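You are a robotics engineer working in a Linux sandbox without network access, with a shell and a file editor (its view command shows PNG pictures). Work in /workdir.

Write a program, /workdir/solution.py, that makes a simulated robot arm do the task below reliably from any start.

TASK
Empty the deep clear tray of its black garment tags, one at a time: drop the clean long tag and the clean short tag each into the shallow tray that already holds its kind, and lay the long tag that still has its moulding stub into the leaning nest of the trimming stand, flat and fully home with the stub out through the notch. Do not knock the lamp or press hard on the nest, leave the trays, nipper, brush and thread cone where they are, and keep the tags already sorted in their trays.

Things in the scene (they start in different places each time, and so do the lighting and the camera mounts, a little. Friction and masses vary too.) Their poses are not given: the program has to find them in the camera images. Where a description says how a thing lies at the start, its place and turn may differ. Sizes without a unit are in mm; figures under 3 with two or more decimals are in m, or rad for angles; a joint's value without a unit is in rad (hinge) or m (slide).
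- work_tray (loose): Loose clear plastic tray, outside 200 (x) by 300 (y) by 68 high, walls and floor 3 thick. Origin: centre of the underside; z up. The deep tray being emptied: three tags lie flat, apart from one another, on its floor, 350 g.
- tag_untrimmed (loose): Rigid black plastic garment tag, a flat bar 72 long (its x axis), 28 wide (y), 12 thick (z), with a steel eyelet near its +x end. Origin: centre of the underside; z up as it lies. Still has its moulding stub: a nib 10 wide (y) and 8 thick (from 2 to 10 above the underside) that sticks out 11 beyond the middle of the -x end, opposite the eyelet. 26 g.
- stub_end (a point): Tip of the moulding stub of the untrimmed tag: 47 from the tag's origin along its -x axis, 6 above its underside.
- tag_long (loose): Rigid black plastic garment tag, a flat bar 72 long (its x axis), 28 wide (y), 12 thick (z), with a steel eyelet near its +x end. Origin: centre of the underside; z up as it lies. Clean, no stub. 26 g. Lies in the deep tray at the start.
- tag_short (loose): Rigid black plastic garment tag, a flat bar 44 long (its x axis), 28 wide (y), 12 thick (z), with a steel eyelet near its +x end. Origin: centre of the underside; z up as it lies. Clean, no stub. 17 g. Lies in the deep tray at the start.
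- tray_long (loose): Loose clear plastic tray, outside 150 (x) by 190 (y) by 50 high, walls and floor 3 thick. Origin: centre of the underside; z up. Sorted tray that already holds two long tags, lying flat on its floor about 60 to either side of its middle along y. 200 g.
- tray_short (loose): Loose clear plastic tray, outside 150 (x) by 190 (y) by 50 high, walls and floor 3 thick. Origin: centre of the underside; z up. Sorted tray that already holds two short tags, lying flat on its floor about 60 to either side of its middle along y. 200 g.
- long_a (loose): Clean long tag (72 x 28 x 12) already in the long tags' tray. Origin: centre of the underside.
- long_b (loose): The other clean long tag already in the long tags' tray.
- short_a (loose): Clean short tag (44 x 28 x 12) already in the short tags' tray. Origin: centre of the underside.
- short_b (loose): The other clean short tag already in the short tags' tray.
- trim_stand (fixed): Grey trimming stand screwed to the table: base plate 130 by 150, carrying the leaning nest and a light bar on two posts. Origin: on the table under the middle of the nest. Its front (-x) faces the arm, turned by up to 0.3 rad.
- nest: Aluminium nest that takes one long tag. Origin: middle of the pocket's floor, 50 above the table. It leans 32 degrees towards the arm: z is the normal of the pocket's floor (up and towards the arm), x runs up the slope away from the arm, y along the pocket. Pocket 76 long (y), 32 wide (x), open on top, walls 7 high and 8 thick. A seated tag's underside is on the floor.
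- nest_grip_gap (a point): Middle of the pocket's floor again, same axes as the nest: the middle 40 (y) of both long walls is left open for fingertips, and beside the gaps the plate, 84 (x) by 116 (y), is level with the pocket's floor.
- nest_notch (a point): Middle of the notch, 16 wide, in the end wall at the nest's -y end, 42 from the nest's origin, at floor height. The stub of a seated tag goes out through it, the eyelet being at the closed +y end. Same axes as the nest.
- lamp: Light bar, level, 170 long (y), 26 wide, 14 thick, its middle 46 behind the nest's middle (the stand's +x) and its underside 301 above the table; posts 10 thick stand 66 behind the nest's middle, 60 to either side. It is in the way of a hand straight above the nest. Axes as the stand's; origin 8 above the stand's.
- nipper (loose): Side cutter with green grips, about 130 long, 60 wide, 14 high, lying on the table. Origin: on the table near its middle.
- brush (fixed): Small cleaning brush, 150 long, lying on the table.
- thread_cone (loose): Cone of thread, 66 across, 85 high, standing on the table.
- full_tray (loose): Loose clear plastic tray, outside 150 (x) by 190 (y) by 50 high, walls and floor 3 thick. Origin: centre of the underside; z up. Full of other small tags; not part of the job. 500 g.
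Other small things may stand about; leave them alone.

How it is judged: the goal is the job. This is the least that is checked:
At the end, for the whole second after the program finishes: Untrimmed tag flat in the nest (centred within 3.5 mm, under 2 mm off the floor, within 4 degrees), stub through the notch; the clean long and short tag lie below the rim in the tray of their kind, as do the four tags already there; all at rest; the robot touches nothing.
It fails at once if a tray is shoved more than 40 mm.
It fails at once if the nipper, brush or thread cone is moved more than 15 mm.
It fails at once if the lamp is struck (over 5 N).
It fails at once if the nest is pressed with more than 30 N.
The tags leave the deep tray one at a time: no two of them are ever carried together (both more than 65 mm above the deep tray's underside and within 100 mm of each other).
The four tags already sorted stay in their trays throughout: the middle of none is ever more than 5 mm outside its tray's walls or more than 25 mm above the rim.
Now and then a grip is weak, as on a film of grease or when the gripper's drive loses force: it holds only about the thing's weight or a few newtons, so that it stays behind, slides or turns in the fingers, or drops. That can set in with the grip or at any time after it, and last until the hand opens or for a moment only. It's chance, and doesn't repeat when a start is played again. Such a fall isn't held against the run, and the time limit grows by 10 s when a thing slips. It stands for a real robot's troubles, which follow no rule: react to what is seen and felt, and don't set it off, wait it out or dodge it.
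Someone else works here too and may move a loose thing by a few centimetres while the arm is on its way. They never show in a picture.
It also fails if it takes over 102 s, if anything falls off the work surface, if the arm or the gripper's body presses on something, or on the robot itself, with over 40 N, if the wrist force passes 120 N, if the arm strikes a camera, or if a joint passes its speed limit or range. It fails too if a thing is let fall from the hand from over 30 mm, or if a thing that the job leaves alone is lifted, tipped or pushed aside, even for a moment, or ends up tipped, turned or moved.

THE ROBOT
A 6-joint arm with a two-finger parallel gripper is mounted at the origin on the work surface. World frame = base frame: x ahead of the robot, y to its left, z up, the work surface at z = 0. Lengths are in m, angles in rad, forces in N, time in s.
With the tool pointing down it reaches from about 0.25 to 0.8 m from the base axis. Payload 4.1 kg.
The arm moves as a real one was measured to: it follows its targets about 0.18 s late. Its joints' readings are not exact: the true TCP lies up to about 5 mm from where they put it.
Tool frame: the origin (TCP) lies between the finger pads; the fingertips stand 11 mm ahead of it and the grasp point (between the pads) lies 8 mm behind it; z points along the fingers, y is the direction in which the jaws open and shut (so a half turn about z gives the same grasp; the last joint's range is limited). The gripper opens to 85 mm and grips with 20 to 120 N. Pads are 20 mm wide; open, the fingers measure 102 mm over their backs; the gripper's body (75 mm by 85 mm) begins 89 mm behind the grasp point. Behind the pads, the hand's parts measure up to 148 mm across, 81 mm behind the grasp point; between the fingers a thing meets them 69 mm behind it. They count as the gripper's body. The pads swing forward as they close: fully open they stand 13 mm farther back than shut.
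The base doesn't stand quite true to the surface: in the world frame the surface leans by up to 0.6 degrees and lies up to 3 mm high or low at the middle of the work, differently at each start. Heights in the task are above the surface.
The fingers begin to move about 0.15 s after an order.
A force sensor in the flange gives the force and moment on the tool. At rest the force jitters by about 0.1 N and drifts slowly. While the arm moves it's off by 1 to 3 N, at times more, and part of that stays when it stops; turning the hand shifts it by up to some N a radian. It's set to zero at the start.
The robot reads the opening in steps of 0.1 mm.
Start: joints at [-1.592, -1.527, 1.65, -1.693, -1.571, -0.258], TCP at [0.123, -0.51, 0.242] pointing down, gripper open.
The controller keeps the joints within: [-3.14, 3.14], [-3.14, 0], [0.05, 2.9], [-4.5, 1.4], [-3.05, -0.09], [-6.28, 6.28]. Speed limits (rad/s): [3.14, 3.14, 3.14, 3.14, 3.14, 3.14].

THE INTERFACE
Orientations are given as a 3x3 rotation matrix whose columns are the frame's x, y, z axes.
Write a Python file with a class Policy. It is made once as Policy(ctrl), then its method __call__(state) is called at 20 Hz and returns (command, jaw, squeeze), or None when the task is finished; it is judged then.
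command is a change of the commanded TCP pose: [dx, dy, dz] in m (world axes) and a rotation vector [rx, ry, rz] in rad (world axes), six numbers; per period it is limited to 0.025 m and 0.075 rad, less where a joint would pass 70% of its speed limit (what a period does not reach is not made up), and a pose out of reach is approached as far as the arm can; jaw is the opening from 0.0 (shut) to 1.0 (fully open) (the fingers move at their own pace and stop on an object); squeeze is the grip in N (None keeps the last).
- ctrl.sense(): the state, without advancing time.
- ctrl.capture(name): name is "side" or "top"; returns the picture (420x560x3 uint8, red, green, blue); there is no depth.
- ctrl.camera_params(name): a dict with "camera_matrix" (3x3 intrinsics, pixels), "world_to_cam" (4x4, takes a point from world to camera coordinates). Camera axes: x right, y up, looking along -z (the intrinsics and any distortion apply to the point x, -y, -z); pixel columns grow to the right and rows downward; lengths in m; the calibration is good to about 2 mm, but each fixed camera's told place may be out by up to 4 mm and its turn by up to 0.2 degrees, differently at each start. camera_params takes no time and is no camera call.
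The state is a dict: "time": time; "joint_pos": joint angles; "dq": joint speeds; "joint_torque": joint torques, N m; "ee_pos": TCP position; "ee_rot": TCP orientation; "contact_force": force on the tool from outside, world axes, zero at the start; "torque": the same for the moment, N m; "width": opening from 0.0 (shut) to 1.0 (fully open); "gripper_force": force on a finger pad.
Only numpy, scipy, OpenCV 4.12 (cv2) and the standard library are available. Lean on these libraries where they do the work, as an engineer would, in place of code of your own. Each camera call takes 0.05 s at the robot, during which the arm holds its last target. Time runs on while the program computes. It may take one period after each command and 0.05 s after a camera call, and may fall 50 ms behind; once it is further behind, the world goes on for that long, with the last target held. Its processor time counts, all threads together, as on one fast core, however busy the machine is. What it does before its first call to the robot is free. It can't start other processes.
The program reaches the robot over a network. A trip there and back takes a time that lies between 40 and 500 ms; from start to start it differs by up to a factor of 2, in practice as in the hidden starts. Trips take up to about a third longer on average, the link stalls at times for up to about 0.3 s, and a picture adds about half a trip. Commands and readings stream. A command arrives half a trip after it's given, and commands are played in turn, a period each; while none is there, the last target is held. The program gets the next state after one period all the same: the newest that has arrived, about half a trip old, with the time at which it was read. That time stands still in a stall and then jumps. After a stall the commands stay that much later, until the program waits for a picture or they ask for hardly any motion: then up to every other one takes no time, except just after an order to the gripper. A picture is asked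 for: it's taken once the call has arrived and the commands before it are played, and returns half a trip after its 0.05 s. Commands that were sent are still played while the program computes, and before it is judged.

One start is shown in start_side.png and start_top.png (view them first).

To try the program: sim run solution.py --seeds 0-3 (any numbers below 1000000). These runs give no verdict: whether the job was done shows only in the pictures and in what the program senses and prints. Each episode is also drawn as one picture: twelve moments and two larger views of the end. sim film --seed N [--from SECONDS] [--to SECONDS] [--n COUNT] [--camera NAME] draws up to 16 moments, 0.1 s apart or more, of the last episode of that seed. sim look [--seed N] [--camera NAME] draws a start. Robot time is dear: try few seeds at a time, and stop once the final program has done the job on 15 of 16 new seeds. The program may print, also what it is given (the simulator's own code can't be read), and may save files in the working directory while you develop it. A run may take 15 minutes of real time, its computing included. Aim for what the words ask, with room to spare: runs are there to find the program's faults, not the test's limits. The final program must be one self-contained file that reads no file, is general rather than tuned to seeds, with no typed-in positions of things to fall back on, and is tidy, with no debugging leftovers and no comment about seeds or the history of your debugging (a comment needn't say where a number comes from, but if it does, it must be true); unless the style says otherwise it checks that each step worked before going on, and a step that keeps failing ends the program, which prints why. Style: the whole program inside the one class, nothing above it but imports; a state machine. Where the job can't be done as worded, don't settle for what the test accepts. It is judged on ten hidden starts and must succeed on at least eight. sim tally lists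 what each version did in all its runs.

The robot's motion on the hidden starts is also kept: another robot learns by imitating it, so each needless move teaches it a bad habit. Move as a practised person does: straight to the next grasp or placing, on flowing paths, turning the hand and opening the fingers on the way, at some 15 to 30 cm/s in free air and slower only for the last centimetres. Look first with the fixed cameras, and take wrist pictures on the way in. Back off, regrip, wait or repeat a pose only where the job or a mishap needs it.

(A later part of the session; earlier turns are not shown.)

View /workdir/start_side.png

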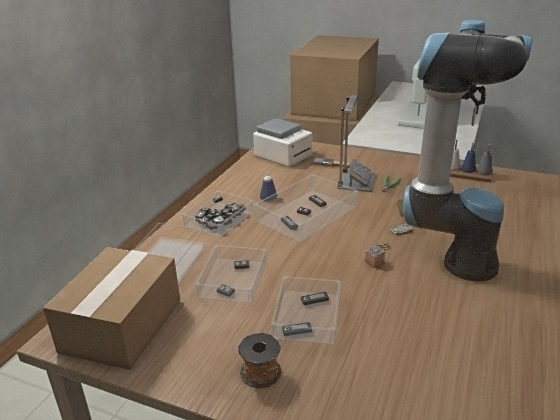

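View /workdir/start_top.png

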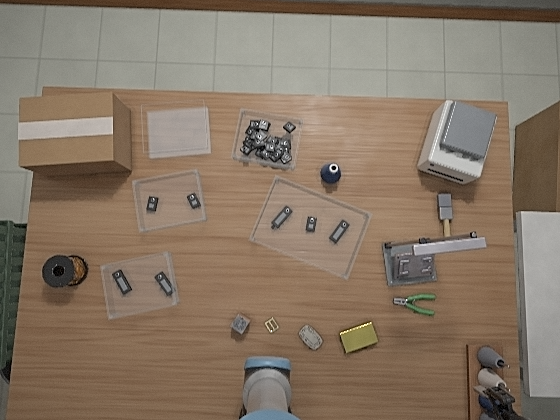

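```bash
cd /workdir && wc solution.py && sed -n 1,520p solution.py
```

```bash
cd /workdir && sed -n 520,1000p solution.py
```

```bash
cd /workdir && sed -n '1000,$p' solution.py; cat dev_base.py ed.py pk.py; sim tally
```

```text
 1014  6249 53500 solution.py
from itertools import combinations
from types import SimpleNamespace

import cv2
import numpy as np
from scipy import ndimage
from scipy.spatial.transform import Rotation


class Policy:
    """Sorts the two clean tags into their trays and lays the untrimmed one into the nest.

    A state machine: each state is a generator that yields one hand pose per period and returns
    the next state. A hand pose is (x, y, z, yaw, tilt about x, tilt about y) of the TCP; a tag or
    tray pose is (x, y, yaw). Lengths are in m, except that the solid models are written in mm.
    """

    class Failure(Exception):
        """The job cannot go on."""

    class Slip(Exception):
        """The tag has left the fingers."""

    class Tag(SimpleNamespace):
        """What is known of one tag; each is equal only to itself."""
        __eq__, __hash__ = object.__eq__, object.__hash__

    PERIOD = 0.05
    DEEP = (0.200, 0.300, 0.068)
    SHALLOW = (0.150, 0.190, 0.050)
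    BASE = (0.130, 0.150, 0.008)
    LENGTH = {"short": 0.044, "long": 0.072, "untrimmed": 0.072}
    WIDTH = 0.028
    FLOOR = 0.003
    LEAN = np.radians(32)
    UP = np.array([0.0, 0.0, 1.0])

    STROKE = 0.085
    SQUEEZE = 45.0
    FINGER = (0.020, 0.0085)
    TIP = 0.0107            # fingertips ahead of the TCP when they hold a tag
    TIP_GAP = 0.003         # fingertips above the underside of a gripped tag
    RELEASE = 0.040
    MATCH = 0.6
    SHUT = 0.004
    DROP = 0.006            # underside of a tag above a tray's floor when it is let go
    HOVER = 0.080           # lift above the gripping height at which fingertips and tag clear every rim
    CARRY = 0.112           # TCP height between places
    SHOW = np.array([-0.047, 0, 0.095])     # where the tag is measured, in the nest's axes: seen against the wood
    SIGHT_BIAS = np.array([0.0016, 0.0025, 0])  # mean error of that measurement, found by touching the walls
    SEATED = np.array([0, 0, np.pi / 2])
    WALL = 0.007
    FAST, NEAR, TURN = 0.28, 0.12, 1.1
    CREEP, NEST_CREEP = 0.007, 0.0035
    LAG = 0.32
    TRIES = 4

    def __init__(self, ctrl):
        self.solids = {kind: self._solid(self._tag_boxes(kind)) for kind in self.LENGTH}
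        fingers = [(f"finger{y}", (0, 15.75 * y, 30), (20, 4.5, 60)) for y in (1, -1)]
        self.held_solid = self._solid(fingers[:1] + self._tag_boxes("untrimmed") + fingers[1:])
        self.links = self._solid([("links", (0, 0, 69), (26, 54, 24)), ("links", (0, 0, 105), (32, 96, 48))])
        self.ctrl = ctrl
        self.now = ctrl.sense()
        R = self.now["ee_rot"]
        self.pose = np.r_[self.now["ee_pos"], np.arctan2(R[1, 0], R[0, 0]), 0, 0]
        self.velocity = np.zeros(6)
        self.opening = self.STROKE
        self.holding = False
        self.floor_error = None
        self.unchecked = None
        self.machine = self._run()

    def __call__(self, state):
        self.now = state
        target = next(self.machine, None)
        if target is None:
            return None
        turn = Rotation.from_matrix(self._hand_rot(target) @ self._hand_rot(self.pose).T).as_rotvec()
        self.velocity, self.pose = target - self.pose, target.copy()
        return np.r_[self.velocity[:3], turn], self.opening / self.STROKE, self.SQUEEZE

    # ------------------------------------------------------------------ states

    def _run(self):
        state = self._survey
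        try:
            while state:
                try:
                    state = yield from state()
                except self.Slip:
                    state = self._recover
            print("Done: the clean tags are sorted and the untrimmed tag is seated.")
        except self.Failure as why:
            print(f"Stopped: {why}.")

    def _survey(self):
        """Find the stand, the trays and the seven tags before the arm comes into view."""
        for attempt in range(1, self.TRIES + 1):
            self.empty = {name: self._look(name) for name in ("top", "side")}
            try:
                self._read_scene(self.empty["top"], self.empty["side"])
                return self._choose
            except self.Failure:
                if attempt == self.TRIES:
                    raise
            yield self.pose

    def _choose(self):
        """Take the clean tags first, nearest first, and the untrimmed one last."""
        if self.todo:
            self.tag = min(self.todo, key=lambda t: (t.kind == "untrimmed", np.linalg.norm(t.pose[:2] - self.pose[:2])))
            return self._reach
        if self.unchecked:
            yield from self._step_aside()
            if not self._delivered(self._look("side")):
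                return self._search
        return None

    def _reach(self):
        """Go over the tag, then look whether it is still there and the one before is in its tray."""
        tag = self.tag
        tag.tries += 1
        if tag.tries > self.TRIES:
            raise self.Failure(f"the {tag.kind} tag was not delivered in {self.TRIES} tries")
        grip, opening = self._plan_grip(tag)
        yield from self._travel(self._raised(grip, self.HOVER), opening=opening)
        if tag.in_nest:
            return self._grasp
        side = self._look("side")
        if not self._delivered(side):
            return self._search
        if self._update_tray(side, self._tray_at(tag.pose), [tag]):
            return self._grasp
        return self._grasp if tag.just_found else self._search

    def _grasp(self):
        """Go down, find the floor by touch where its height is not known yet, and close."""
        tag = self.tag
        grip, self.opening = self._plan_grip(tag)
        if self.floor_error is None or self._outside(tag.pose, self.trays["deep"].pose, self.DEEP) > 0 or tag.in_nest:
            if not (yield from self._lower(self._raised(grip, 0.008 if tag.in_nest else 0.0))):
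                return self._search
            yield from self._arrive(0.002)
            touch = yield from self._feel(self._hand_rot(grip)[:, 2], 0.025, self.NEST_CREEP if tag.in_nest else self.CREEP)
            if touch is None:
                raise self.Failure("no floor was felt under the tag")
            felt = self._raised(np.r_[touch.at, grip[3:]], self._swing(self.opening) + self.TIP_GAP)
            if self.floor_error is None:
                self.floor_error = felt[2] - grip[2]
            yield from self._move((felt, self.NEAR))
        elif not (yield from self._lower(grip)):
            return self._search
        yield from self._arrive(0.005)
        self.opening = 0.0
        yield from self._until(lambda: self.now["gripper_force"] > self.SQUEEZE / 2 or self._gap() < self.SHUT, 1.2)
        if not self.SHUT < self._gap() < self.WIDTH + 0.004:
            return self._recover
        self.holding, tag.just_found, tag.turn_in_hand = True, False, tag.pose[2] - grip[3]
        return self._present if tag.kind == "untrimmed" else self._sort

    def _sort(self):
        """Carry a clean tag to its tray, look whether that is still there, and lay the tag between the two in it."""
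        tag, tray = self.tag, self.trays[self.tag.kind]
        yield from self._travel(self._raised(self._plan_drop(tag, tray), self.HOVER - self.DROP))
        if not self._update_tray(self._look("side"), tray, self._tags_in(tray)):
            yield from self._step_aside()
            if not self._update_tray(self._look("top"), tray, self._tags_in(tray)):
                raise self.Failure(f"the {tag.kind} tags' tray was not found again")
            yield from self._travel(self._raised(self._plan_drop(tag, tray), self.HOVER - self.DROP))
        yield from self._set_down(tag, tray)
        self.todo.remove(tag)
        self.unchecked = tag
        return self._choose

    def _present(self):
        """Bring the untrimmed tag before the nest, turned as it will lie, and measure it against the pocket."""
        R, t = self.nest
        shown = t + R @ self.SHOW
        yield from self._travel(self._hand_at((R, shown), self.SEATED, self.tag.pitch))
        yield from self._arrive(0.004)
        top, side = self._look("top"), self._look("side")
        held = self._measure_held((top, side), R @ self._rz(self.SEATED[2]), shown)
        if held.score < 0.55 or abs(held.slid) > 0.010 or abs(held.pitch) > 0.25 or held.sunk < -0.004:
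            return self._put_back

        R, t = self.nest = self._find_nest(self.empty["top"], top)
        origin = held.origin - R @ self.SIGHT_BIAS
        height = shown[2] - held.sunk * R[2, 2] - self.floor_error
        origin += (origin - top.eye) * (height - origin[2]) / (origin - top.eye)[2]
        level = Rotation.from_rotvec(R[:, 0] * held.pitch * (abs(held.pitch) > 0.08)).as_matrix()
        mouth = t + self.WALL * R[:, 2]
        self.entry = self._hand_pose(mouth + level @ (self.pose[:3] - origin), level @ self._hand_rot(self.pose))
        self.sight = (mouth - top.eye) / np.linalg.norm(mouth - top.eye)
        return self._insert

    def _insert(self):
        """Bring the tag in along the top camera's line of sight, which meets the pocket's mouth whatever
        the error in height. It is inside once a wall is felt from the side."""
        before = [self.entry - np.r_[self.sight * d, 0, 0, 0] for d in (0.030, 0.012, 0.004)]
        yield from self._move(*zip(before, (0.2, self.NEAR, 0.05)))
        yield from self._arrive(0.0015)
        touch = yield from self._feel(self.sight, 0.020, self.NEST_CREEP)
        if touch is None:
            return self._put_back
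        self.wall = touch if self._sideways(touch) else (yield from self._feel_lower_wall())
        self.entry[:3] = touch.at
        return self._seat if self.wall else self._hunt

    def _hunt(self):
        """The tag has landed on the walls: try the places around that spot."""
        R = self.nest[0]
        for dx, dy in ((1, 0), (-1, 0), (0, -1), (0, 1), (1, -1), (-1, 1), (-1, -1), (1, 1)):
            yield from self._move((self._nudged(self.entry, R @ [0.0025 * dx, 0.003 * dy, 0.001]), 0.05))
            yield from self._arrive(0.0004)
            if (yield from self._feel(-R[:, 2], 0.004, self.NEST_CREEP)) is None:
                self.wall = yield from self._feel_lower_wall()
                return self._seat if self.wall else self._put_back
        return self._put_back

    def _seat(self):
        """Ease off the wall, lower the tag onto the pocket's floor, let go and draw back."""
        R = self.nest[0]
        push = self.wall.force @ R * [1, 1, 0]
        yield from self._ease(R @ push / np.linalg.norm(push) * 0.0008)
        if (yield from self._feel(-R[:, 2], 0.010, self.NEST_CREEP)) is None:
            return self._put_back
        yield from self._release()
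        yield from self._move((self._raised(self.pose, 0.025), self.NEAR),
                              (self._nudged(self.pose, R @ [-0.03, 0, 0.12]), 0.22))
        return self._inspect

    def _inspect(self):
        """Check in the top picture that the tag lies square in the pocket."""
        yield from self._arrive(0.02)
        match = self._find_tag(self._look("top"), "untrimmed", self.SEATED, 0.008, 0, self.nest)
        self._relocate(self.tag, match.pose, in_nest=True)
        if not self._is_seated(match):
            return self._search
        self.todo.remove(self.tag)
        return self._choose

    def _put_back(self):
        """Lay a tag that sits badly in the fingers back in the deep tray, to take it afresh."""
        tray = self.trays["deep"]
        yield from self._travel(self._raised(self._plan_drop(self.tag, tray), self.HOVER - self.DROP))
        yield from self._set_down(self.tag, tray)
        return self._reach

    def _recover(self):
        """The fingers are empty: stop, and look for the tag nearby if it cannot have fallen far."""
        self.holding, lost_at = False, self.now["ee_pos"]
        for share in (0.8, 0.7, 0.5):
            yield self.pose + share * self.velocity
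        if not self.tag.in_nest and np.linalg.norm(lost_at - np.r_[self.tag.pose[:2], 0]) < 0.06:
            self.tag.just_found = False
            return self._reach
        self.tag.last_felt = lost_at[:2]
        return self._search

    def _search(self):
        """Move out of the way and look for the tag all over the top picture."""
        tag = self.tag
        yield from self._step_aside()
        top = self._look("top")
        others = [t for t in self.tags if t is not tag and not t.in_nest]
        for tray in self.trays.values():
            self._update_tray(top, tray, [t for t in self._tags_in(tray) if t is not tag])
        taken = [t.pose for t in others]
        known = np.array([pose[:2] for pose in taken + self.clutter])
        turns = np.arange(24) * np.pi / 12
        matches = [self._find_tag(top, tag.kind, blob[:3], 0.012, turns, taken=taken) for blob in self._blobs(top)
                   if np.linalg.norm(known - blob[:2], axis=1).min() > 0.015]
        matches.append(self._find_tag(top, tag.kind, np.r_[tag.last_felt, 0], 0.07, turns, taken=taken))
        matches.append(self._find_tag(top, tag.kind, self.SEATED, 0.035, turns, self.nest))
        matches = [m for m in matches if m.in_nest or self._outside(m.pose, self.stand, (0.07, 0.11)) > 0]
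        for match in matches:
            match.score += 0.2 * (match.in_nest and match.label > 15)     # the nest's walls spoil a match
        match = max(matches, key=lambda m: m.score)
        if match.score < 0.55:
            raise self.Failure(f"the {tag.kind} tag is nowhere to be seen")
        self._relocate(tag, match.pose, match.in_nest)
        tag.just_found = True
        if tag.kind == "untrimmed" and match.label < 8:
            raise self.Failure("the untrimmed tag has fallen face down or on its side")
        if self._is_seated(match) if tag.kind == "untrimmed" else tag in self._tags_in(self.trays[tag.kind]):
            self.todo.remove(tag)
            return self._choose
        return self._reach

    # ------------------------------------------------------------------ the scene

    def _read_scene(self, top, side):
        self.stand = self._find_stand(top)
        self.nest = self._find_nest(top)
        found = [self._identify(top, blob) for blob in self._blobs(top)]
        self.clutter = [tag.pose for tag in found if tag.score < self.MATCH]
        found = [tag for tag in found if tag.score >= self.MATCH]

        for pose in self._rectangles(top, [(0, *self.DEEP[:2], 0.06)], np.arange(-0.8, 0.81, 0.08), 3):
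            self.todo = [tag for tag in found if self._outside(tag.pose, pose, self.DEEP) < -0.015]
            if sorted(tag.kind for tag in self.todo) == ["long", "long", "short"]:
                break
        else:
            raise self.Failure("no deep tray with two long tags and a short one was seen")
        self.trays = {"deep": SimpleNamespace(pose=self._fit_outline(top, pose, self.DEEP, 0.012)[0], size=self.DEEP)}
        stubbed = max((t for t in self.todo if t.kind == "long"), key=lambda t: self._stubbiness(top, t.pose))
        stubbed.kind = "untrimmed"
        self.tags = list(self.todo)

        for kind in ("long", "short"):
            others = [tag for tag in found if tag.kind == kind and tag not in self.todo]
            pairs = [p for p in combinations(others, 2) if 0.09 < np.linalg.norm((p[0].pose - p[1].pose)[:2]) < 0.15]
            if not pairs:
                raise self.Failure(f"the two sorted {kind} tags were not seen")
            a, b = max(pairs, key=lambda pair: pair[0].score + pair[1].score)
            dx, dy, _ = a.pose - b.pose
            guess = np.r_[(a.pose + b.pose)[:2] / 2, self._wrap(np.arctan2(-dx, dy), np.pi)]
            self.trays[kind] = SimpleNamespace(pose=self._fit_outline(top, guess, self.SHALLOW, 0.028)[0], size=self.SHALLOW)
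            self.tags += [a, b]

        for tag in self.tags:
            match = self._find_tag(side, tag.kind, tag.pose, 0.025, 0)
            tag.seen = {"top": tag.pose.copy(), "side": match.pose}
            tag.usual_score = {"top": tag.score, "side": match.score}
            tag.tries, tag.just_found, tag.last_felt = 0, False, tag.pose[:2]
        shifts = {name: np.median([(t.seen["side"] - t.pose)[:2] for t in self._tags_in(tray)], axis=0)
                  for name, tray in self.trays.items()}
        for name, tray in self.trays.items():
            tray.side_shift = np.r_[shifts[name], 0]

    def _identify(self, view, blob):
        """The clean tag that best explains a blob."""
        matches = []
        if blob[3] > 0.045:
            matches.append(self._find_tag(view, "long", blob[:3], 0.012, [0, np.pi]))
        if blob[3] < 0.058:
            matches.append(self._find_tag(view, "short", blob[:3], 0.012, np.arange(14) * np.pi / 7))
        return max(matches, key=lambda match: match.score)

    def _tags_in(self, tray):
        return [tag for tag in self._lying() if self._outside(tag.pose, tray.pose, tray.size) < 0]

    def _lying(self):
        """The tags that are neither in the hand nor on the nest."""
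        return [tag for tag in self.tags if not tag.in_nest and not (self.holding and tag is self.tag)]

    def _tray_at(self, pose):
        """The tray that a pose lies in, or else the nearest."""
        return min(self.trays.values(), key=lambda tray: self._outside(pose, tray.pose, tray.size))

    def _relocate(self, tag, pose, in_nest=False):
        tag.pose, tag.in_nest, tag.last_felt = np.array(pose), in_nest, self.stand[:2] if in_nest else pose[:2]
        tag.seen = {"top": tag.pose.copy(), "side": tag.pose + self._tray_at(tag.pose).side_shift}
        tag.usual_score = {"top": 0.78, "side": 0.75}

    def _track(self, view, tag):
        """Look for a tag near where this camera last had it, and carry any change over to its pose."""
        last = tag.seen[view.name]
        taken = [t.seen[view.name] for t in self._lying() if t is not tag]
        match = self._find_tag(view, tag.kind, last, 0.012, 0)
        if match.score < tag.usual_score[view.name] - 0.06:
            wider = self._find_tag(view, tag.kind, last, 0.06, 0.2 * np.arange(-4, 5), taken=taken)
            match = max(match, wider, key=lambda m: m.score)
        self.dbg3 = match
        if match.score < 0.5:
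            return False
        change = match.pose - last
        if np.linalg.norm(change * [1, 1, 0.03]) > 0.003:
            self._shift(tag, change)
        return True

    def _delivered(self, side):
        """Whether the clean tag last let go is seen in its tray; if not, it is the one to work on again."""
        tag, self.unchecked = self.unchecked, None
        if tag is None or (self._track(side, tag) and tag in self._tags_in(self.trays[tag.kind])):
            return True
        self.todo.append(tag)
        self.tag = tag
        return False

    def _update_tray(self, view, tray, tags):
        """Follow some of a tray's tags, and the tray too if it was moved with them; tells if all were seen."""
        others = [tag for tag in self._tags_in(tray) if tag not in tags]
        before = [tag.pose for tag in tags]
        all_seen = all([self._track(view, tag) for tag in tags])
        moves = [(tag.pose - pose) * [1, 1, 0] for tag, pose in zip(tags, before)]
        if moves and np.linalg.norm(moves, axis=1).min() > 0.008:
            shift = tray.side_shift if view.name == "side" else 0
            _, staying = self._fit_outline(view, tray.pose + shift, tray.size, 0.008)
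            pose, moving = self._fit_outline(view, tray.pose + shift + np.mean(moves, 0), tray.size, 0.016)
            if moving > staying + 0.05:
                change = pose - shift - tray.pose
                for tag in others:
                    self._shift(tag, change + (self._rz(change[2]) - np.eye(3)) @ (tag.pose - tray.pose))
                tray.pose = pose - shift
        return all_seen

    @staticmethod
    def _shift(tag, change):
        tag.pose = tag.pose + change
        tag.seen = {name: pose + change for name, pose in tag.seen.items()}

    def _measure_held(self, views, R, t):
        """Fit the fingers and the tag in them, expected at the frame (R, t), to the top and side pictures.

        Returns the tag's origin as the top camera sees it, how it has shifted in the grip (slid along
        its length, sunk, pitched), and how well the model matches. Each camera has an offset of its own.
        """
        solid = self.held_solid
        is_tag = ((solid.owners > 0) & (solid.owners < solid.owners.max()))[:, None, None]
        hand = self._hand_rot(self.pose) * [1, -1, -1]
        fingers, links = (part.faces @ hand.T + self.pose[:3] - self.TIP * hand[:, 2] for part in (solid, self.links))
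        frames = [np.linalg.qr(np.c_[view.eye - t, np.eye(3)])[0][:, [1, 2, 0]] for view in views]

        def in_grip(points, x):
            return ((points - 0.006 * self.UP) @ self._ry(x[2]).T + [x[0], 0, 0.006 - x[1]]) @ R.T + t

        def offset(x, i):
            return frames[i][:, :2] @ x[3 + 2 * i:5 + 2 * i]

        def place(x, i):
            return np.where(is_tag, in_grip(solid.faces, x), fingers) + offset(x, i)

        def residual(x, reweigh):
            prior = x[:3] / [0.006, 0.002, 0.03] * 30
            return np.concatenate([fit.residual(place(x, i), reweigh) for i, fit in enumerate(fits)] + [prior])

        x = np.zeros(7)
        for i, view in enumerate(views):
            best = cv2.minMaxLoc(self._scan(view, solid, place(x, i), 5, links))[3]
            x[3 + 2 * i:5 + 2 * i] = self._on_plane(view, self._project(view, t) + best - 5, frames[i], t)[0]
        for _ in range(2):
            fits = [self._matcher(view, solid, place(x, i), links + offset(x, i), self.empty[view.name])
                    for i, view in enumerate(views)]
            x = self._refine(residual, x, [0.001, 0.001, 0.03] + [0.001] * 4, 7)
        return SimpleNamespace(origin=in_grip(np.zeros(3), x) + offset(x, 0), slid=x[0], sunk=x[1], pitch=x[2],
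                               score=self._scan(views[0], solid, place(x, 0), 1, links + offset(x, 0))[1, 1])

    # ------------------------------------------------------------------ where to grip and let go

    def _hand_pose(self, position, R):
        """The hand pose for a TCP position and orientation, its yaw mid-range for the last joint."""
        tilt = Rotation.align_vectors(-R[:, 2], self.UP)[0]
        x = tilt.inv().apply(R[:, 0])
        return np.r_[position, np.pi / 4 + self._wrap(np.arctan2(x[1], x[0]) - np.pi / 4), tilt.as_rotvec()[:2]]

    def _hand_at(self, plane, pose, pitch=0.0):
        """The hand pose that grips a tag lying at pose on the plane (R, t), the hand pitched about its jaw axis."""
        R, t = plane
        hand = R @ self._rz(pose[2]) @ self._ry(pitch)
        tips = t + R @ np.r_[pose[:2], self.TIP_GAP + self.FINGER[0] / 2 * abs(np.sin(pitch))]
        return self._hand_pose(tips + self.TIP * hand[:, 2], hand * [1, -1, -1])

    def _floor(self, above=0.0):
        """The plane of a tray's floor as the arm knows it, or one above that."""
        return np.eye(3), (self.FLOOR + (self.floor_error or 0) + above) * self.UP

    @staticmethod
    def _nudged(pose, shift):
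        return pose + np.r_[shift, 0, 0, 0]

    def _raised(self, pose, height):
        """A hand pose drawn back along the fingers."""
        return self._nudged(pose, -height * self._hand_rot(pose)[:, 2])

    @staticmethod
    def _swing(opening):
        """How far the fingertips advance as they close from an opening onto a tag."""
        return 0.0569 - np.sqrt(0.0575 ** 2 - (opening / 2 - 0.0057) ** 2)

    def _room(self, points, tray, tag):
        """Least distance of each set of points from the tray's walls and from the other tags."""
        room = np.abs(self._outside(points, tray.pose, tray.size) + 0.0015) - 0.0015
        room = np.minimum(room, self._outside(points, self.stand, (0.112, 0.152)))
        for other in self._lying():
            if other is not tag:
                room = np.minimum(room, self._outside(points, other.pose, (self.LENGTH[other.kind], self.WIDTH)))
        return room.min(-1)

    def _finger_corners(self, opening):
        across, thick = self.FINGER
        return np.array([(x * across / 2, y * (opening / 2 + out))
                         for x in (-1, 0, 1) for y in (-1, 1) for out in (0, thick)])

    def _plan_grip(self, tag):
        """The hand pose and opening that leave the fingers most room on both their sides.

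        The hand is pitched only where the wrist would otherwise come near the lamp.
        """
        tag.pitch = 0.0
        if tag.in_nest:
            return self._hand_at(self.nest, tag.pose), 0.050
        tray, turn = self._tray_at(tag.pose), self._rz(tag.pose[2])[:2, :2]
        options = []
        for opening in np.arange(0.036, 0.055, 0.003):
            for aside in np.arange(-0.010, 0.011, 0.002):
                middle = tag.pose[:2] + turn[:, 1] * aside
                room = self._room(middle + self._finger_corners(opening) @ turn.T, tray, tag)
                options.append((min(room, (opening - self.WIDTH) / 2 - abs(aside)), opening, middle))
        _, opening, middle = max(options, key=lambda option: option[0])
        spot = np.r_[middle, tag.pose[2] if tag.kind == "untrimmed" else self._wrap(tag.pose[2], np.pi)]

        def merit(pitch):
            grip = self._hand_at(self._floor(), spot, pitch)
            gap = self._lamp_gap(np.linspace(grip, self._raised(grip, self.HOVER), 5))
            return min(gap, 0.025) - 0.01 * abs(pitch)

        tag.pitch = max(np.linspace(-0.45, 0.45, 7), key=merit)
        return self._hand_at(self._floor(), spot, tag.pitch), opening

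    def _plan_drop(self, tag, tray):
        """The hand pose just above the roomiest spot near the middle of a sorted tray."""
        yaw = self._wrap(tray.pose[2], np.pi)
        outline = [(x * self.LENGTH[tag.kind] / 2, y * self.WIDTH / 2) for x in (-1, 1) for y in (-1, 1)]
        outline = np.vstack([outline, self._finger_corners(self.RELEASE)]) @ self._rz(yaw)[:2, :2].T
        shifts = np.mgrid[-0.02:0.021:0.002, -0.02:0.021:0.002].reshape(2, -1).T
        room = self._room(tray.pose[:2] + shifts[:, None] + outline, tray, tag)
        best = shifts[np.argmax(np.minimum(room, 0.02) - 0.1 * np.linalg.norm(shifts, axis=1))]
        return self._hand_at(self._floor(self.DROP), np.r_[tray.pose[:2] + best, yaw], tag.pitch)
```

```text
        return self._hand_at(self._floor(self.DROP), np.r_[tray.pose[:2] + best, yaw], tag.pitch)

    # ------------------------------------------------------------------ motion

    def _hand_rot(self, pose):
        return Rotation.from_rotvec([pose[4], pose[5], 0]).as_matrix() @ self._rz(pose[3]) * [1, -1, -1]

    def _path(self, *legs):
        """Poses, one per period, through (pose, speed) legs, with corners and speed changes rounded."""
        poses, times = [self.pose], [0.0]
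        for pose, speed in legs:
            step = pose - poses[-1]
            times.append(times[-1] + max(np.linalg.norm(step[:3]) / speed, np.linalg.norm(step[3:]) / self.TURN, 1e-4))
            poses.append(pose)
        window = np.hanning(9)[1:-1]
        ticks = np.arange(2 - len(window), times[-1] / self.PERIOD + len(window)) * self.PERIOD
        return np.array([np.convolve(np.interp(ticks, times, axis), window / window.sum(), "valid")
                         for axis in np.transpose(poses)]).T

    def _step(self, pose):
        yield pose
        if self.holding and self._gap() < self.SHUT:
            raise self.Slip

    def _move(self, *legs):
        for pose in self._path(*legs):
            yield from self._step(pose)

    def _gap(self):
        return self.now["width"] * self.STROKE

    def _until(self, condition, timeout):
        """Hold still until the condition is met; tells whether it was."""
        for _ in range(round(timeout / self.PERIOD)):
            if condition():
                return True
            yield from self._step(self.pose)
        return condition()

    def _arrive(self, within):
        return self._until(lambda: np.linalg.norm(self.now["ee_pos"] - self.pose[:3]) < within, 1.0)

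    def _lower(self, goal):
        """Go down along the fingers to goal, slowing at the end; stops and tells if something is in the way."""
        down = self._hand_rot(goal)[:, 2]
        free = self.now["contact_force"]
        above = self._raised(goal, (goal - self.pose)[:3] @ down)
        for pose in self._path((above, self.NEAR), (self._raised(goal, 0.025), 0.2),
                               (self._raised(goal, 0.008), self.NEAR), (goal, 0.06)):
            yield from self._step(pose)
            if (free - self.now["contact_force"]) @ down > 10:
                back = self._raised(np.r_[self.now["ee_pos"], goal[3:]], 0.002)
                for pose in np.linspace(self.pose, back, 4)[1:]:
                    yield from self._step(pose)
                return False
        return True

    def _feel(self, direction, distance, speed):
        """Creep on until contact and stop there; returns its place and force, or None if nothing was met.

        The target never runs more than LAG's worth of travel ahead of the last reading, which bounds
        the force however late the readings are.
        """
        start, forces = self.pose[:3].copy(), []
        for _ in range(round((distance / speed * 3 + 2) / self.PERIOD)):
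            forces.append(self.now["contact_force"])
            force = forces[-1] - np.median(forces[-40:], axis=0)
            if np.linalg.norm(force) > 2.2 and -force @ direction > 1.0:
                touch = SimpleNamespace(at=self.now["ee_pos"].copy(), force=force)
                yield from self._step(np.r_[touch.at - 0.0004 * direction, self.pose[3:]])
                return touch
            sent, reached = (self.pose[:3] - start) @ direction, (self.now["ee_pos"] - start) @ direction
            if reached > distance - 0.0003:
                break
            step = np.clip(min(reached + speed * self.LAG, distance) - sent, 0, speed * self.PERIOD)
            yield from self._step(self._nudged(self.pose, direction * step))
        return None

    def _ease(self, shift):
        """Move off a contact, and wait for the readings to show it."""
        yield from self._step(self._nudged(self.pose, shift))
        yield from self._arrive(0.0003)

    def _feel_lower_wall(self):
        """Lift the tag clear of what it rests on and slide it down the slope; only inside is there a wall."""
        R = self.nest[0]
        yield from self._ease(R[:, 2] * 0.0007)
        touch = yield from self._feel(-R[:, 0], 0.0055, self.CREEP)
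        return touch if touch and self._sideways(touch) else None

    def _sideways(self, touch):
        force = touch.force @ self.nest[0]
        return np.hypot(*force[:2]) > 1.3 * abs(force[2])

    def _release(self):
        self.holding, self.opening = False, self.RELEASE
        if not (yield from self._until(lambda: self._gap() > self.RELEASE - 0.006, 2.0)):
            raise self.Failure("the fingers did not open")

    def _set_down(self, tag, tray):
        drop = self._plan_drop(tag, tray)
        yield from self._lower(drop)
        yield from self._arrive(0.006)
        yield from self._release()
        self._relocate(tag, np.r_[self._raised(drop, -self.TIP)[:2], drop[3] + tag.turn_in_hand])

    def _step_aside(self):
        """Draw the hand in towards the base, out of the top camera's view of the work."""
        yield from self._travel(np.r_[self.pose[:2] * 0.30 / np.linalg.norm(self.pose[:2]), 0.15, self.pose[3], 0, 0])
        yield from self._arrive(0.02)

    def _lamp_gap(self, poses):
        """Least distance between the lamp, with its posts, and the hand, wrist and forearm."""
        tcp = poses[:, :3]
        back = Rotation.from_rotvec(np.c_[poses[:, 4:], np.zeros(len(poses))]).apply(self.UP)
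        wrist2 = tcp + 0.297 * back
        heading = np.arctan2(wrist2[:, 1], wrist2[:, 0]) - np.arcsin(0.133 / np.hypot(*wrist2[:, :2].T).clip(0.14))
        left = np.c_[-np.sin(heading), np.cos(heading), np.zeros(len(poses))]
        ahead = np.cross(left, back)
        ahead /= np.linalg.norm(ahead, axis=1, keepdims=True)
        wrist1 = wrist2 - 0.100 * ahead
        forearm = wrist1 - 0.127 * left
        span = forearm - 0.1625 * self.UP
        length = np.linalg.norm(span, axis=1, keepdims=True)
        along = (0.425 ** 2 - 0.392 ** 2 + length ** 2) / (2 * length)
        elbow = 0.1625 * self.UP + (along * span + np.sqrt((0.425 ** 2 - along ** 2).clip(0)) * np.cross(span, left)) / length
        links = [(tcp, tcp + 0.08 * back, 0.045), (tcp + 0.09 * back, tcp + 0.13 * back, 0.065),
                 (tcp + 0.13 * back, wrist2 + 0.03 * back, 0.045), (wrist2, wrist1 - 0.03 * ahead, 0.045),
                 (wrist1, forearm - 0.04 * left, 0.048), (forearm, elbow, 0.045)]
        gap = np.inf
        for a, b, radius in links:
            points = (np.linspace(a, b, 7) - np.r_[self.stand[:2], 0]) @ self._rz(self.stand[2])
            for centre, half in (((0.052, 0, 0.308), (0.020, 0.085, 0.008)), ((0.066, 0, 0.15), (0.006, 0.066, 0.15))):
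                outside = np.maximum(np.abs(points - centre) - half, 0)
                gap = min(gap, np.linalg.norm(outside, axis=-1).min() - radius)
        return gap

    def _travel(self, goal, opening=None):
        """Back out along the fingers, then go to goal over the rims, bowing towards the arm's base as
        far as the lamp requires. The fingers take the opening once they are clear."""
        rise = (self.HOVER + 0.014 - self.pose[2]) / np.cos(np.linalg.norm(self.pose[4:]))
        start = self._raised(self.pose, max(rise, 0))
        bow = min(1.0, np.linalg.norm(goal[:2] - start[:2]) / 0.15)
        routes = []
        for pull in (0, 0.03, 0.06, 0.10, 0.14, 0.18):
            via = [start + share * (goal - start) for share in (0.25, 0.75)]
            for pose in via:
                radius = np.linalg.norm(pose[:2])
                pose[:2] *= max(radius - pull, 0.30) / radius
                pose[2] += bow * max(self.CARRY - pose[2], 0)
            path = self._path((start, 0.2), *[(pose, self.FAST) for pose in (*via, goal)])
            gap = self._lamp_gap(path)
            routes.append((min(gap, 0.04) - 0.02 * pull, path))
            if gap > 0.04:
                break
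        gap, path = max(routes, key=lambda route: route[0])
        if gap < 0:
            raise self.Failure("there is no way past the lamp")
        for pose in path:
            if opening and pose[2] > 0.06:
                self.opening = opening
            yield from self._step(pose)

    # ------------------------------------------------------------------ geometry

    @staticmethod
    def _rz(yaw):
        c, s = np.cos(yaw), np.sin(yaw)
        return np.array([[c, -s, 0], [s, c, 0], [0, 0, 1]])

    @staticmethod
    def _ry(pitch):
        return Rotation.from_rotvec([0, pitch, 0]).as_matrix()

    @staticmethod
    def _wrap(angle, period=2 * np.pi):
        return (angle + period / 2) % period - period / 2

    def _outside(self, xy, pose, size):
        """Signed distance of points from a rectangle's outline, positive outside."""
        over = np.abs((xy[..., :2] - pose[:2]) @ self._rz(pose[2])[:2, :2]) - np.array(size[:2]) / 2
        return np.linalg.norm(np.maximum(over, 0), axis=-1) + np.minimum(over.max(-1), 0)

    def _tag_boxes(self, kind):
        length = self.LENGTH[kind] * 1000
        boxes = [("body", (-41.5, 0, 6), (11, 10, 8))] if kind == "untrimmed" else []
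        boxes += [("body", (0, 0, 7.5), (length - 1, 27, 9)), ("label", (-7.5, 0, 12), (length - 31, 15, 0))]
        for i in range(6):
            R = self._rz(i * np.pi / 3)
            boxes.append((f"eyelet {i}", R.T @ [length / 2 - 11, 0, 0] + [4.2, 0, 12.5], (4.4, 5, 0), R))
        return boxes

    @staticmethod
    def _solid(boxes):
        """Faces of boxes given back to front as (material, centre, size[, rotation]); a flat box is a decal.

        Faces of one material that look the same way share a shade.
        """
        faces, shades, owners, names = [], [], [], {}
        for i, (material, centre, size, *turn) in enumerate(boxes):
            R = turn[0] if turn else np.eye(3)
            for axis in range(3):
                n, a, b = np.roll(np.eye(3), -axis, 0)
                for sign in (-1, 1):
                    if np.prod(size) > 0 or (axis, sign) == (2, 1):
                        quad = [sign * n + s * a + sign * t * b for s, t in ((-1, -1), (1, -1), (1, 1), (-1, 1))]
                        faces.append((centre + np.array(quad) * size / 2) @ R.T / 1000)
                        shades.append(names.setdefault((material, axis, sign), len(names)))
                        owners.append(i)
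        return SimpleNamespace(faces=np.array(faces), shades=np.array(shades), owners=np.array(owners), names=names)

    # ------------------------------------------------------------------ pictures

    def _look(self, name):
        """A picture, its camera, and each pixel's warmth: high on wood, less through a tray, nil on grey."""
        img = cv2.GaussianBlur(self.ctrl.capture(name).astype(np.float32), (0, 0), 0.6)
        params = self.ctrl.camera_params(name)
        P = params["camera_matrix"] @ np.diag([1.0, -1.0, -1.0]) @ params["world_to_cam"][:3]
        total, redness = img[..., 0] + img[..., 1] + img[..., 2], img[..., 0] - img[..., 2]
        return SimpleNamespace(name=name, img=img, warm=redness / (total + 30), grey=total / 3, redness=redness,
                               P=P, eye=np.linalg.inv(params["world_to_cam"])[:3, 3])

    @staticmethod
    def _project(view, points):
        h = points @ view.P[:, :3].T + view.P[:, 3]
        return h[..., :2] / h[..., 2:]

    def _sample(self, view, image, points):
        """An image's values at a two-dimensional array of world points."""
        return cv2.remap(image, self._project(view, points).astype(np.float32), None, cv2.INTER_CUBIC)

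    @staticmethod
    def _on_plane(view, pixels, R, t):
        """The points of the xy plane of the frame (R, t) that the pixels show."""
        H = view.P @ np.vstack([np.c_[R[:, :2], t], [0, 0, 1]])
        return cv2.perspectiveTransform(np.reshape(pixels, (-1, 1, 2)).astype(float), np.linalg.inv(H))[:, 0]

    def _draw(self, view, solid, seen, faces, pixels):
        """The share of each pixel that each shade covers; the last row is the background's."""
        quads = self._project(view, faces[seen])
        edges = np.roll(quads, -1, 1) - quads
        inward = edges[..., ::-1] * [1, -1] / (np.linalg.norm(edges, axis=2, keepdims=True) + 1e-9)
        lines = np.dstack([inward, -(inward * quads).sum(2)]).astype(np.float32)
        step = np.clip(lines @ pixels / 1.8 + 0.5, 0, 1)
        cover = np.maximum(step[:, 0] + step[:, 2] - 1, 0) * np.maximum(step[:, 1] + step[:, 3] - 1, 0)
        shares = np.zeros((len(solid.names) + 1, pixels.shape[1]), np.float32)
        shares[-1] = 1
        owners, shades = solid.owners[seen], solid.shades[seen]
        for owner in np.unique(owners)[::-1]:
            mine = owners == owner
            shares[shades[mine]] += cover[mine] * shares[-1]
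            shares[-1] *= np.maximum(1 - cover[mine].sum(0), 0)
        return shares

    def _patch(self, view, faces, margin, hidden):
        """The faces that a camera sees, and the pixels on and around them that the hidden faces leave free."""
        normals = np.cross(faces[:, 1] - faces[:, 0], faces[:, 2] - faces[:, 1])
        seen = (normals * (view.eye - faces[:, 0])).sum(1) > 0.02 * np.linalg.norm(normals, axis=1)
        mask = np.zeros(view.warm.shape, np.uint8)
        for group, value, width in ((faces[seen], 1, 2 * margin), (hidden, 0, 2)):
            for face in group:
                quad = self._project(view, face).round().astype(np.int32)
                cv2.fillConvexPoly(mask, quad, value)
                cv2.polylines(mask, [quad], True, value, width)
        points = cv2.findNonZero(mask)
        if points is None:
            raise self.Failure(f"the {view.name} camera cannot see the place")
        return seen, np.vstack([points[:, 0].T, np.ones(len(points))]).astype(np.float32)

    def _scan(self, view, solid, faces, reach, hidden=()):
        """For each shift of up to reach pixels, the part of the picture's variation that the solid explains.

        Colours are free, except that the score is halved where a tag's label would be darker than its body.
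        """
        seen, pixels = self._patch(view, faces, 2, hidden)
        shares = self._draw(view, solid, seen, faces, pixels)
        groups = {}
        for (material, axis, _), shade in solid.names.items():
            key = material.split()[0], axis == 2
            groups[key] = groups.get(key, 0) + shares[shade]
        groups = {key: share for key, share in groups.items() if share.sum() > 1}
        basis, mixing = np.linalg.qr(np.array([np.ones(pixels.shape[1]), *groups.values()]).T)
        cols, rows = pixels[:2].astype(int)
        kernels = np.zeros((basis.shape[1], np.ptp(rows) + 1, np.ptp(cols) + 1), np.float32)
        kernels[:, rows - rows.min(), cols - cols.min()] = basis.T
        size = [int(np.ptp(axis)) + 1 + 2 * reach for axis in (cols, rows)]
        middle = [(axis.min() + axis.max()) / 2 for axis in (cols, rows)]
        explained, total = 0, len(rows) * 6.0 ** 2
        for channel in (view.redness, view.grey):
            window = cv2.getRectSubPix(channel, size, middle)
            parts = np.array([cv2.matchTemplate(window, kernel, cv2.TM_CCORR) for kernel in kernels])
            explained = explained + (parts[1:] ** 2).sum(0)
            total = total - parts[0] ** 2 + cv2.matchTemplate(window ** 2, np.float32(kernels[0] != 0), cv2.TM_CCORR)
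        grey = dict(zip(groups, np.tensordot(np.linalg.pinv(mixing), parts, 1)[1:]))
        label = grey.get(("label", True), np.inf) - grey.get(("body", True), 0)
        return explained / total * np.where(label < -25, 0.5, 1.0)

    def _matcher(self, view, solid, faces, hidden=(), empty=None):
        """Compares a picture with a solid placed about as in faces, giving each shade the colour that suits it best.

        The background is a smooth ramp, plus a likeness of the picture `empty` taken without the solid, if given.
        """
        seen, pixels = self._patch(view, faces, 3, hidden)
        cols, rows = pixels[:2].astype(int)
        colours = view.img[rows, cols]
        ramps = pixels[:2] if empty is None else np.vstack([pixels[:2], empty.img[rows, cols].T])
        ramps = (ramps - ramps.mean(1, keepdims=True)) / 20
        match = SimpleNamespace(weight=np.ones(len(rows), np.float32))

        def residual(faces, reweigh):
            shares = self._draw(view, solid, seen, faces, pixels)
            basis = np.vstack([shares, shares[-1] * ramps])
            for _ in range(3 if reweigh else 1):
                weighted = (basis * match.weight).astype(float)
                match.colours = np.linalg.solve(weighted @ basis.T + 0.02 * np.eye(len(basis)), weighted @ colours)
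                error = colours - basis.T @ match.colours
                if reweigh:
                    size = (error ** 2).mean(1) / 12.0 ** 2
                    match.weight, match.cost = 1 / (1 + size), np.log1p(size).mean()
            return (error * np.sqrt(match.weight)[:, None]).ravel()

        match.residual = residual
        return match

    @staticmethod
    def _refine(residual, x, steps, rounds=10):
        """Gauss-Newton with reweighting; steps are the parameters' scales, about a third of a pixel each."""
        x = np.array(x, float)
        for _ in range(rounds):
            r = residual(x, True)
            J = np.array([residual(x + d, False) - residual(x - d, False) for d in np.diag(steps) / 2]).T
            move = np.clip(-1.4 * np.linalg.lstsq(J, r, rcond=None)[0], -3, 3)
            x += move * steps
            if np.abs(move).max() < 0.08:
                break
        residual(x, True)
        return x

    # ------------------------------------------------------------------ finding things

    def _rectangles(self, view, parts, yaws, count):
        """Best poses for a thing whose rectangles (x offset, x size, y size, height) stand out from the wood."""
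        cell, cells, found = 0.005, 240, []
        for yaw in yaws:
            grid = np.eye(3)
            grid[:2, :2] = self._rz(yaw)[:2, 1::-1] * cell
            grid[:2, 2] = (0.45, 0) - grid[:2, :2].sum(1) * cells / 2
            score = 0
            for x0, sx, sy, z in parts:
                plan = cv2.warpPerspective(view.warm, view.P @ np.insert(grid, 2, [0, 0, z], 0), (cells, cells),
                                           flags=cv2.INTER_LINEAR | cv2.WARP_INVERSE_MAP,
                                           borderMode=cv2.BORDER_REPLICATE)
                plan = cv2.GaussianBlur(plan, (0, 0), 1.5)
                for axis, length in enumerate((sy, sx)):
                    span = int(length / cell) | 1
                    slope = np.clip(cv2.Sobel(plan, -1, axis, 1 - axis) / 0.08, -1, 1)
                    slope = cv2.blur(slope, (1, span) if axis else (span, 1))
                    for sign in (-1, 1) if length > 0.05 else ():
                        shift = (x0, sign * sy / 2) if axis else (x0 + sign * sx / 2, 0)
                        side = np.roll(sign * slope, [-round(s / cell) for s in shift], (0, 1))
                        score = score + np.sqrt(np.maximum(side, 0))
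            for _ in range(count):
                _, best, _, (col, row) = cv2.minMaxLoc(score)
                found.append((best, np.r_[(grid @ [col, row, 1])[:2], yaw]))
                cv2.circle(score, (col, row), 16, 0, -1)
        poses = []
        for _, pose in sorted(found, key=lambda f: -f[0]):
            if all(np.linalg.norm(pose[:2] - p[:2]) > 0.08 for p in poses):
                poses.append(pose)
        return poses[:count]

    def _fit_outline(self, view, pose, size, reach, turning=True):
        """Refine the pose of a tray or plate on the step in warmth along its outline; also returns its strength."""
        eye = (view.eye[:2] - pose[:2]) @ self._rz(pose[2])[:2, :2]
        outline = []
        for normal in np.array([[1, 0], [-1, 0], [0, 1], [0, -1]]):
            z = 0.0 if eye @ normal > np.abs(normal) @ size[:2] / 2 else size[2]
            for along in np.linspace(-0.42, 0.42, 14):
                xy = (normal / 2 + normal[::-1] * along) * size[:2]
                outline.append([np.r_[xy + normal * out, z] for out in (0.004, -0.004)])
        outline = np.reshape(outline, (-1, 3))

        def strength(shifts, yaw):
            world = outline @ self._rz(yaw).T + np.c_[shifts, np.zeros(len(shifts))][:, None]
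            warm = self._sample(view, view.warm, world)
            return np.tanh((warm[:, ::2] - warm[:, 1::2]) / 0.04).mean(1)

        for step, span, turn in ((0.004, reach, 0.04), (0.001, 0.004, 0.008)):
            grid = np.arange(-span, span + 1e-6, step)
            shifts = pose[:2] + np.stack(np.meshgrid(grid, grid), -1).reshape(-1, 2)
            turns = max(3, round(span / 0.003)) * turning
            yaws = pose[2] + turn * np.arange(-turns, turns + 1)
            scores = np.array([strength(shifts, yaw) for yaw in yaws])
            i, j = np.unravel_index(scores.argmax(), scores.shape)
            pose = np.r_[shifts[j], yaws[i]]
        return pose, scores.max()

    def _blobs(self, view):
        """(x, y, yaw up to a half turn, length) of the tag-sized dark or grey patches within the arm's reach."""
        redness = cv2.GaussianBlur(view.redness, (0, 0), 0.8)
        around = cv2.morphologyEx(redness, cv2.MORPH_CLOSE, cv2.getStructuringElement(cv2.MORPH_ELLIPSE, (19, 19)))
        blobs = []
        for level in (0.35, 0.55):
            mask = np.uint8((redness < level * around) & (around > 6))
            labels, _ = ndimage.label(cv2.morphologyEx(mask, cv2.MORPH_OPEN, np.ones((3, 3))))
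            for i, box in enumerate(ndimage.find_objects(labels)):
                rows, cols = np.nonzero(labels[box] == i + 1)
                if not 35 < len(rows) < 600:
                    continue
                xy = self._on_plane(view, np.c_[cols + box[1].start, rows + box[0].start], np.eye(3), 0.011 * self.UP)
                spread, axes = np.linalg.eigh(np.cov(xy.T))
                (width, length), middle = np.sqrt(12 * spread), xy.mean(0)
                if (width < 0.05 and 0.025 < length < 0.1 and 0.24 < np.linalg.norm(middle) < 0.85 and middle[0] > 0.1
                        and all(np.linalg.norm(middle - blob[:2]) > 0.02 for blob in blobs)):
                    blobs.append(np.r_[middle, np.arctan2(axes[1, 1], axes[0, 1]), length])
        return blobs

    def _find_tag(self, view, kind, near, reach, turns, plane=None, taken=()):
        """The best match for a tag within reach and turn of the pose near, keeping off the taken poses.

        The tag lies on the plane (R, t), by default a tray's floor.
        """
        R, t = plane or (np.eye(3), self.FLOOR * self.UP)
        solid = self.solids[kind]

        def place(x):
            return (solid.faces @ self._rz(x[2]).T + [x[0], x[1], 0]) @ R.T + t

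        origin = R[:, :2] @ near[:2] + t
        span = int(np.ceil(reach * np.linalg.norm(view.P[0, :3]) / np.linalg.norm(view.eye - origin)))
        shifts = np.stack(np.meshgrid(*[np.arange(-span, span + 1)] * 2), -1)
        spots = self._on_plane(view, self._project(view, origin) + shifts, R, t)
        away = np.linalg.norm(spots - near[:2], axis=1)
        penalty = 1.0 * (away > reach) + away
        for pose in taken:
            penalty += np.linalg.norm(spots - pose[:2], axis=1) < 0.022
        turns = near[2] + np.atleast_1d(turns)
        scores = np.array([self._scan(view, solid, place([*near[:2], yaw]), span).ravel() for yaw in turns])
        scores -= penalty
        matches = []
        for _ in range(3):
            i, j = np.unravel_index(scores.argmax(), scores.shape)
            if matches and scores[i, j] < matches[0].score - 0.25:
                break
            scores[:, np.linalg.norm(spots - spots[j], axis=1) < 0.008] = -1
            pose = np.r_[spots[j], turns[i]]
            fit = self._matcher(view, solid, place(pose))
            pose = self._refine(lambda x, reweigh: fit.residual(place(x), reweigh), pose, [0.001, 0.001, 0.04])
            body, label = (fit.colours[solid.names[name, 2, 1]].mean() for name in ("body", "label"))
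            matches.append(self.Tag(kind=kind, pose=pose, in_nest=plane is not None, label=label - body,
                                    score=float(self._scan(view, solid, place(pose), 1)[1, 1])))
            if matches[0].score < 0.55 and reach < 0.02:
                break
        return max(matches, key=lambda match: match.score)

    def _is_seated(self, match):
        return (match.in_nest and match.score > 0.35 and match.label > 15
                and np.all(np.abs(match.pose - self.SEATED) < [0.0035, 0.0035, 0.045]))

    def _stubbiness(self, view, pose):
        """About 1 if there is a stub behind a long tag, about 0 if not."""
        spots = np.array([(-0.042, 0, 0.013), (-0.031, 0, 0.015), (-0.044, 0.014, 0.003), (-0.044, -0.014, 0.003)])
        stub, body, *beside = self._sample(view, view.img, spots[None] @ self._rz(pose[2]).T + np.r_[pose[:2], 0])[0]
        contrast = body - np.mean(beside, 0)
        return 1 + (stub - body) @ contrast / (contrast @ contrast + 1)

    def _find_stand(self, top):
        """The stand's pose: its place from the base plate's outline, its yaw from the long edges."""
        parts = [(0.010, *self.BASE), (0.046, 0.026, 0.170, 0.312)]
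        pose = self._rectangles(top, parts, np.arange(-0.48, 0.5, 0.06), 1)[0]
        yaws = pose[2] + np.arange(-0.12, 0.12, 0.003)
        sharpness = 0
        for x, z, image in ((-0.055, 0.008, top.warm * 300), (0.033, 0.31, top.grey), (0.059, 0.315, top.grey)):
            strip = np.mgrid[x - 0.012:x + 0.012:0.001, -0.072:0.073:0.006, z:z + 1].reshape(3, -1).T
            points = np.array([strip @ self._rz(yaw).T for yaw in yaws]) + np.r_[pose[:2], 0]
            steps = np.diff(self._sample(top, image, points).reshape(len(yaws), -1, 25), axis=1).mean(2)
            energy = (steps ** 2).sum(1)
            sharpness = sharpness + energy / energy.max()
        yaw = yaws[ndimage.gaussian_filter1d(sharpness, 2).argmax()]
        ahead = 0.010 * self._rz(yaw)[:, 0]
        base, _ = self._fit_outline(top, np.r_[pose[:2], yaw] + ahead, self.BASE, 0.008, turning=False)
```

```text
        base, _ = self._fit_outline(top, np.r_[pose[:2], yaw] + ahead, self.BASE, 0.008, turning=False)
        return base - ahead

    def _find_nest(self, *tops):
        """The nest's frame, centred on the four dark screws of its plate unless glare hides them."""
        R, t = self._rz(self.stand[2]) @ self._ry(-self.LEAN), np.r_[self.stand[:2], 0.05]
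        shifts = np.mgrid[-0.006:0.0061:0.0002, -0.006:0.0061:0.0002, :1].reshape(3, -1).T
        screws = np.array([(x, y, 0) for x in (-0.034, 0.034) for y in (-0.05, 0.05)]) @ R.T + t
        score = 0
        for top in tops:
            grey = top.grey + 20
            darkness = np.log(cv2.medianBlur(grey, 5) / cv2.GaussianBlur(grey, (0, 0), 0.6))
            score = score + np.tanh(self._sample(top, darkness, screws[:, None] + shifts) / 0.4).mean(0) / len(tops)
        self.dbg4 = score.max(), shifts[score.argmax()]
        return R, t + shifts[score.argmax()] * (score.max() > 0.08)


import pickle, time
np.set_printoptions(precision=1,suppress=True,linewidth=200)
class Rec:
    def __init__(s,c,o): s.c=c;s.o=o;s.pics=[]
    def sense(s): return s.c.sense()
    def camera_params(s,n): return s.c.camera_params(n)
    def capture(s,n):
        im=s.c.capture(n);s.pics.append(dict(name=n,img=im,p=s.c.camera_params(n),st=s.c.sense(),pose=s.o.pose.copy(),state=s.o.sname,i=len(s.o.log)));return im
class Policy(Policy):
    def __init__(s,ctrl):
        s.log=[];s.sname='';s.notes={};s.seq=[]
        for n in STATES:
            if hasattr(s,n): setattr(s,n,s.wrap(n,getattr(s,n)))
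        super().__init__(Rec(ctrl,s))
    def wrap(s,n,f):
        def g():
            s.sname=n;s.seq.append('%s%s@%.1f'%(n[1:],'('+s.tag.kind[0]+')' if n=='_reach' else '',s.now['time']))
            return (yield from f())
        return g
    def __call__(s,st):
        try: r=super().__call__(st)
        except Exception:
            import traceback;traceback.print_exc();print(traceback.format_exc());r=None
        s.log.append((s.pose.copy(),s.opening,st,s.sname))
        if r is None or len(s.log)%100==0:
            key='%04d%04d'%(abs(s.stand[0])*1e4,abs(s.stand[1])*1e4) if hasattr(s,'stand') else 'x'
            pickle.dump(dict(log=s.log,pics=s.ctrl.pics,notes=s.notes,stand=getattr(s,'stand',0),floor=s.floor_error),open('/workdir/runs/%s.pk'%key,'wb'))
            if r is None:
                w=[l for l in s.log if l[1]==0 and 20<l[2]['width']*85<30 and l[2]['gripper_force']<30 and l[3]!='_grasp']
                if w: print('  weak',w[0][3],'%.1f-%.1f'%(w[0][2]['time'],w[-1][2]['time']),np.median([l[2]['gripper_force'] for l in w]).round())
                L=[l[2]['contact_force'] for l in s.log if l[3] in('_insert','_hunt','_seat')]
                if L: print('  nest peak %.0f'%np.linalg.norm(L-np.median(L,0),axis=1).max())
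                print(key,' '.join(s.seq),'floor %.1f'%((s.floor_error or 0)*1000),'drift',(st['ee_pos']-s.pose[:3])*1000)
        return r
    def _track(s,view,tag):
        b=tag.pose.copy();r=super()._track(view,tag)
        if not r or abs(b-tag.pose)[:2].max()>.007: print('  track %.1f'%s.now['time'],view.name,tag.kind,r,(tag.pose-b)*[1000,1000,57])
        return r
    def _measure_held(s,v,R,t):
        r=super()._measure_held(v,R,t);print('  held',s.nest[0].T@(r.origin-t)*1000,np.array([r.slid*1000,r.sunk*1000,r.pitch*57.3,r.score*100]),'pitch %.2f'%s.tag.pitch,'grip %.0f'%s.now['gripper_force']);return r
    def _feel(s,d,dist,sp):
        r=yield from super()._feel(d,dist,sp)
        if s.sname!='_grasp' and not getattr(s,'quiet',0):
            R=s.nest[0];e=s.__dict__.setdefault('e0',s.entry.copy()) if hasattr(s,'entry') else s.pose
            print('  feel',s.sname,R.T@d,None if r is None else '%s F%s'%(R.T@(r.at-e[:3])*1000,R.T@r.force))
        return r
    def _find_tag(s,v,k,near,reach,turns,plane=None,taken=()):
        r=super()._find_tag(v,k,near,reach,turns,plane,taken)
        if s.sname in('_inspect',) or (s.sname=='_search' and np.size(turns)>20): print('  ',s.sname,r.in_nest,r.pose*[1000,1000,57.3],'%.2f l%.0f'%(r.score,r.label))
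        return r
STATES='_survey _choose _reach _grasp _sort _present _insert _inspect _recover _search _hunt _seat _put_back _let_go'.split()
import re
s=open('/workdir/solution.py').read()
def sub(name,new):
    global s
    m=re.search(r'(    @staticmethod\n)?    def %s\(.*?(?=\n    (def |@static|# ---)|\Z)'%name,s,re.S)
    assert m,name
    s=s[:m.start()]+new.strip('\n')+('\n' if new.strip() else '')+s[m.end()+(0 if new.strip() else 1):]
def rep(a,b):
    global s
    assert a in s,a
    s=s.replace(a,b)
def save(): open('/workdir/solution.py','w').write(s)
from off import *
import sys
for f in sys.argv[1:]:
    d,V,look=setup(f);R=V.nest[0];L=d['log'];F=np.array([l[2]['contact_force'] for l in L]);from scipy.ndimage import median_filter
    D=F-median_filter(F,(61,1));n=np.linalg.norm(D,axis=1);i=n.argmax();print(f)
    for j in range(i-8,i+5):
        p,o,s,nm=L[j];M=R.T if nm in('_seat','_insert','_hunt') else np.eye(3)
        print(nm,round(s['time'],2),(M@(p[:3]-L[i][2]['ee_pos'])*1e4).round()/10,M@(s['ee_pos']-L[i][2]['ee_pos'])*1000,M@D[j],round(s['width']*85,1),round(s['gripper_force']))
version 1, grab.py: 2 runs, on seeds 0-1; peak wrist force 0 N, highest fall 0 mm, largest shift of a thing to be left alone 0 mm
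version 2, grab.py: 14 runs, on seeds 2-15; peak wrist force 0 N, highest fall 0 mm, largest shift of a thing to be left alone 0 mm
version 3, exp.py: 2 runs, on seeds 5,14; peak wrist force 25 N, highest fall 0 mm, largest shift of a thing to be left alone 1 mm
version 4, dev.py: 4 runs, on seeds 0-3; peak wrist force 40 N, highest fall 7 mm, largest shift of a thing to be left alone 1 mm
version 5, dev.py: 6 runs, on seeds 1-6; peak wrist force 37 N, highest fall 13 mm, largest shift of a thing to be left alone 1 mm
version 6, dev.py: 8 runs, on seeds 7-14; peak wrist force 31 N, highest fall 3 mm, largest shift of a thing to be left alone 1 mm
version 7, dev.py: 2 runs, on seeds 149,153; peak wrist force 36 N, highest fall 2 mm, largest shift of a thing to be left alone 1 mm
version 8, dev.py: 2 runs, on seeds 16-17; peak wrist force 30 N, highest fall 4 mm, largest shift of a thing to be left alone 1 mm
The program as it stands hasn't run.
```

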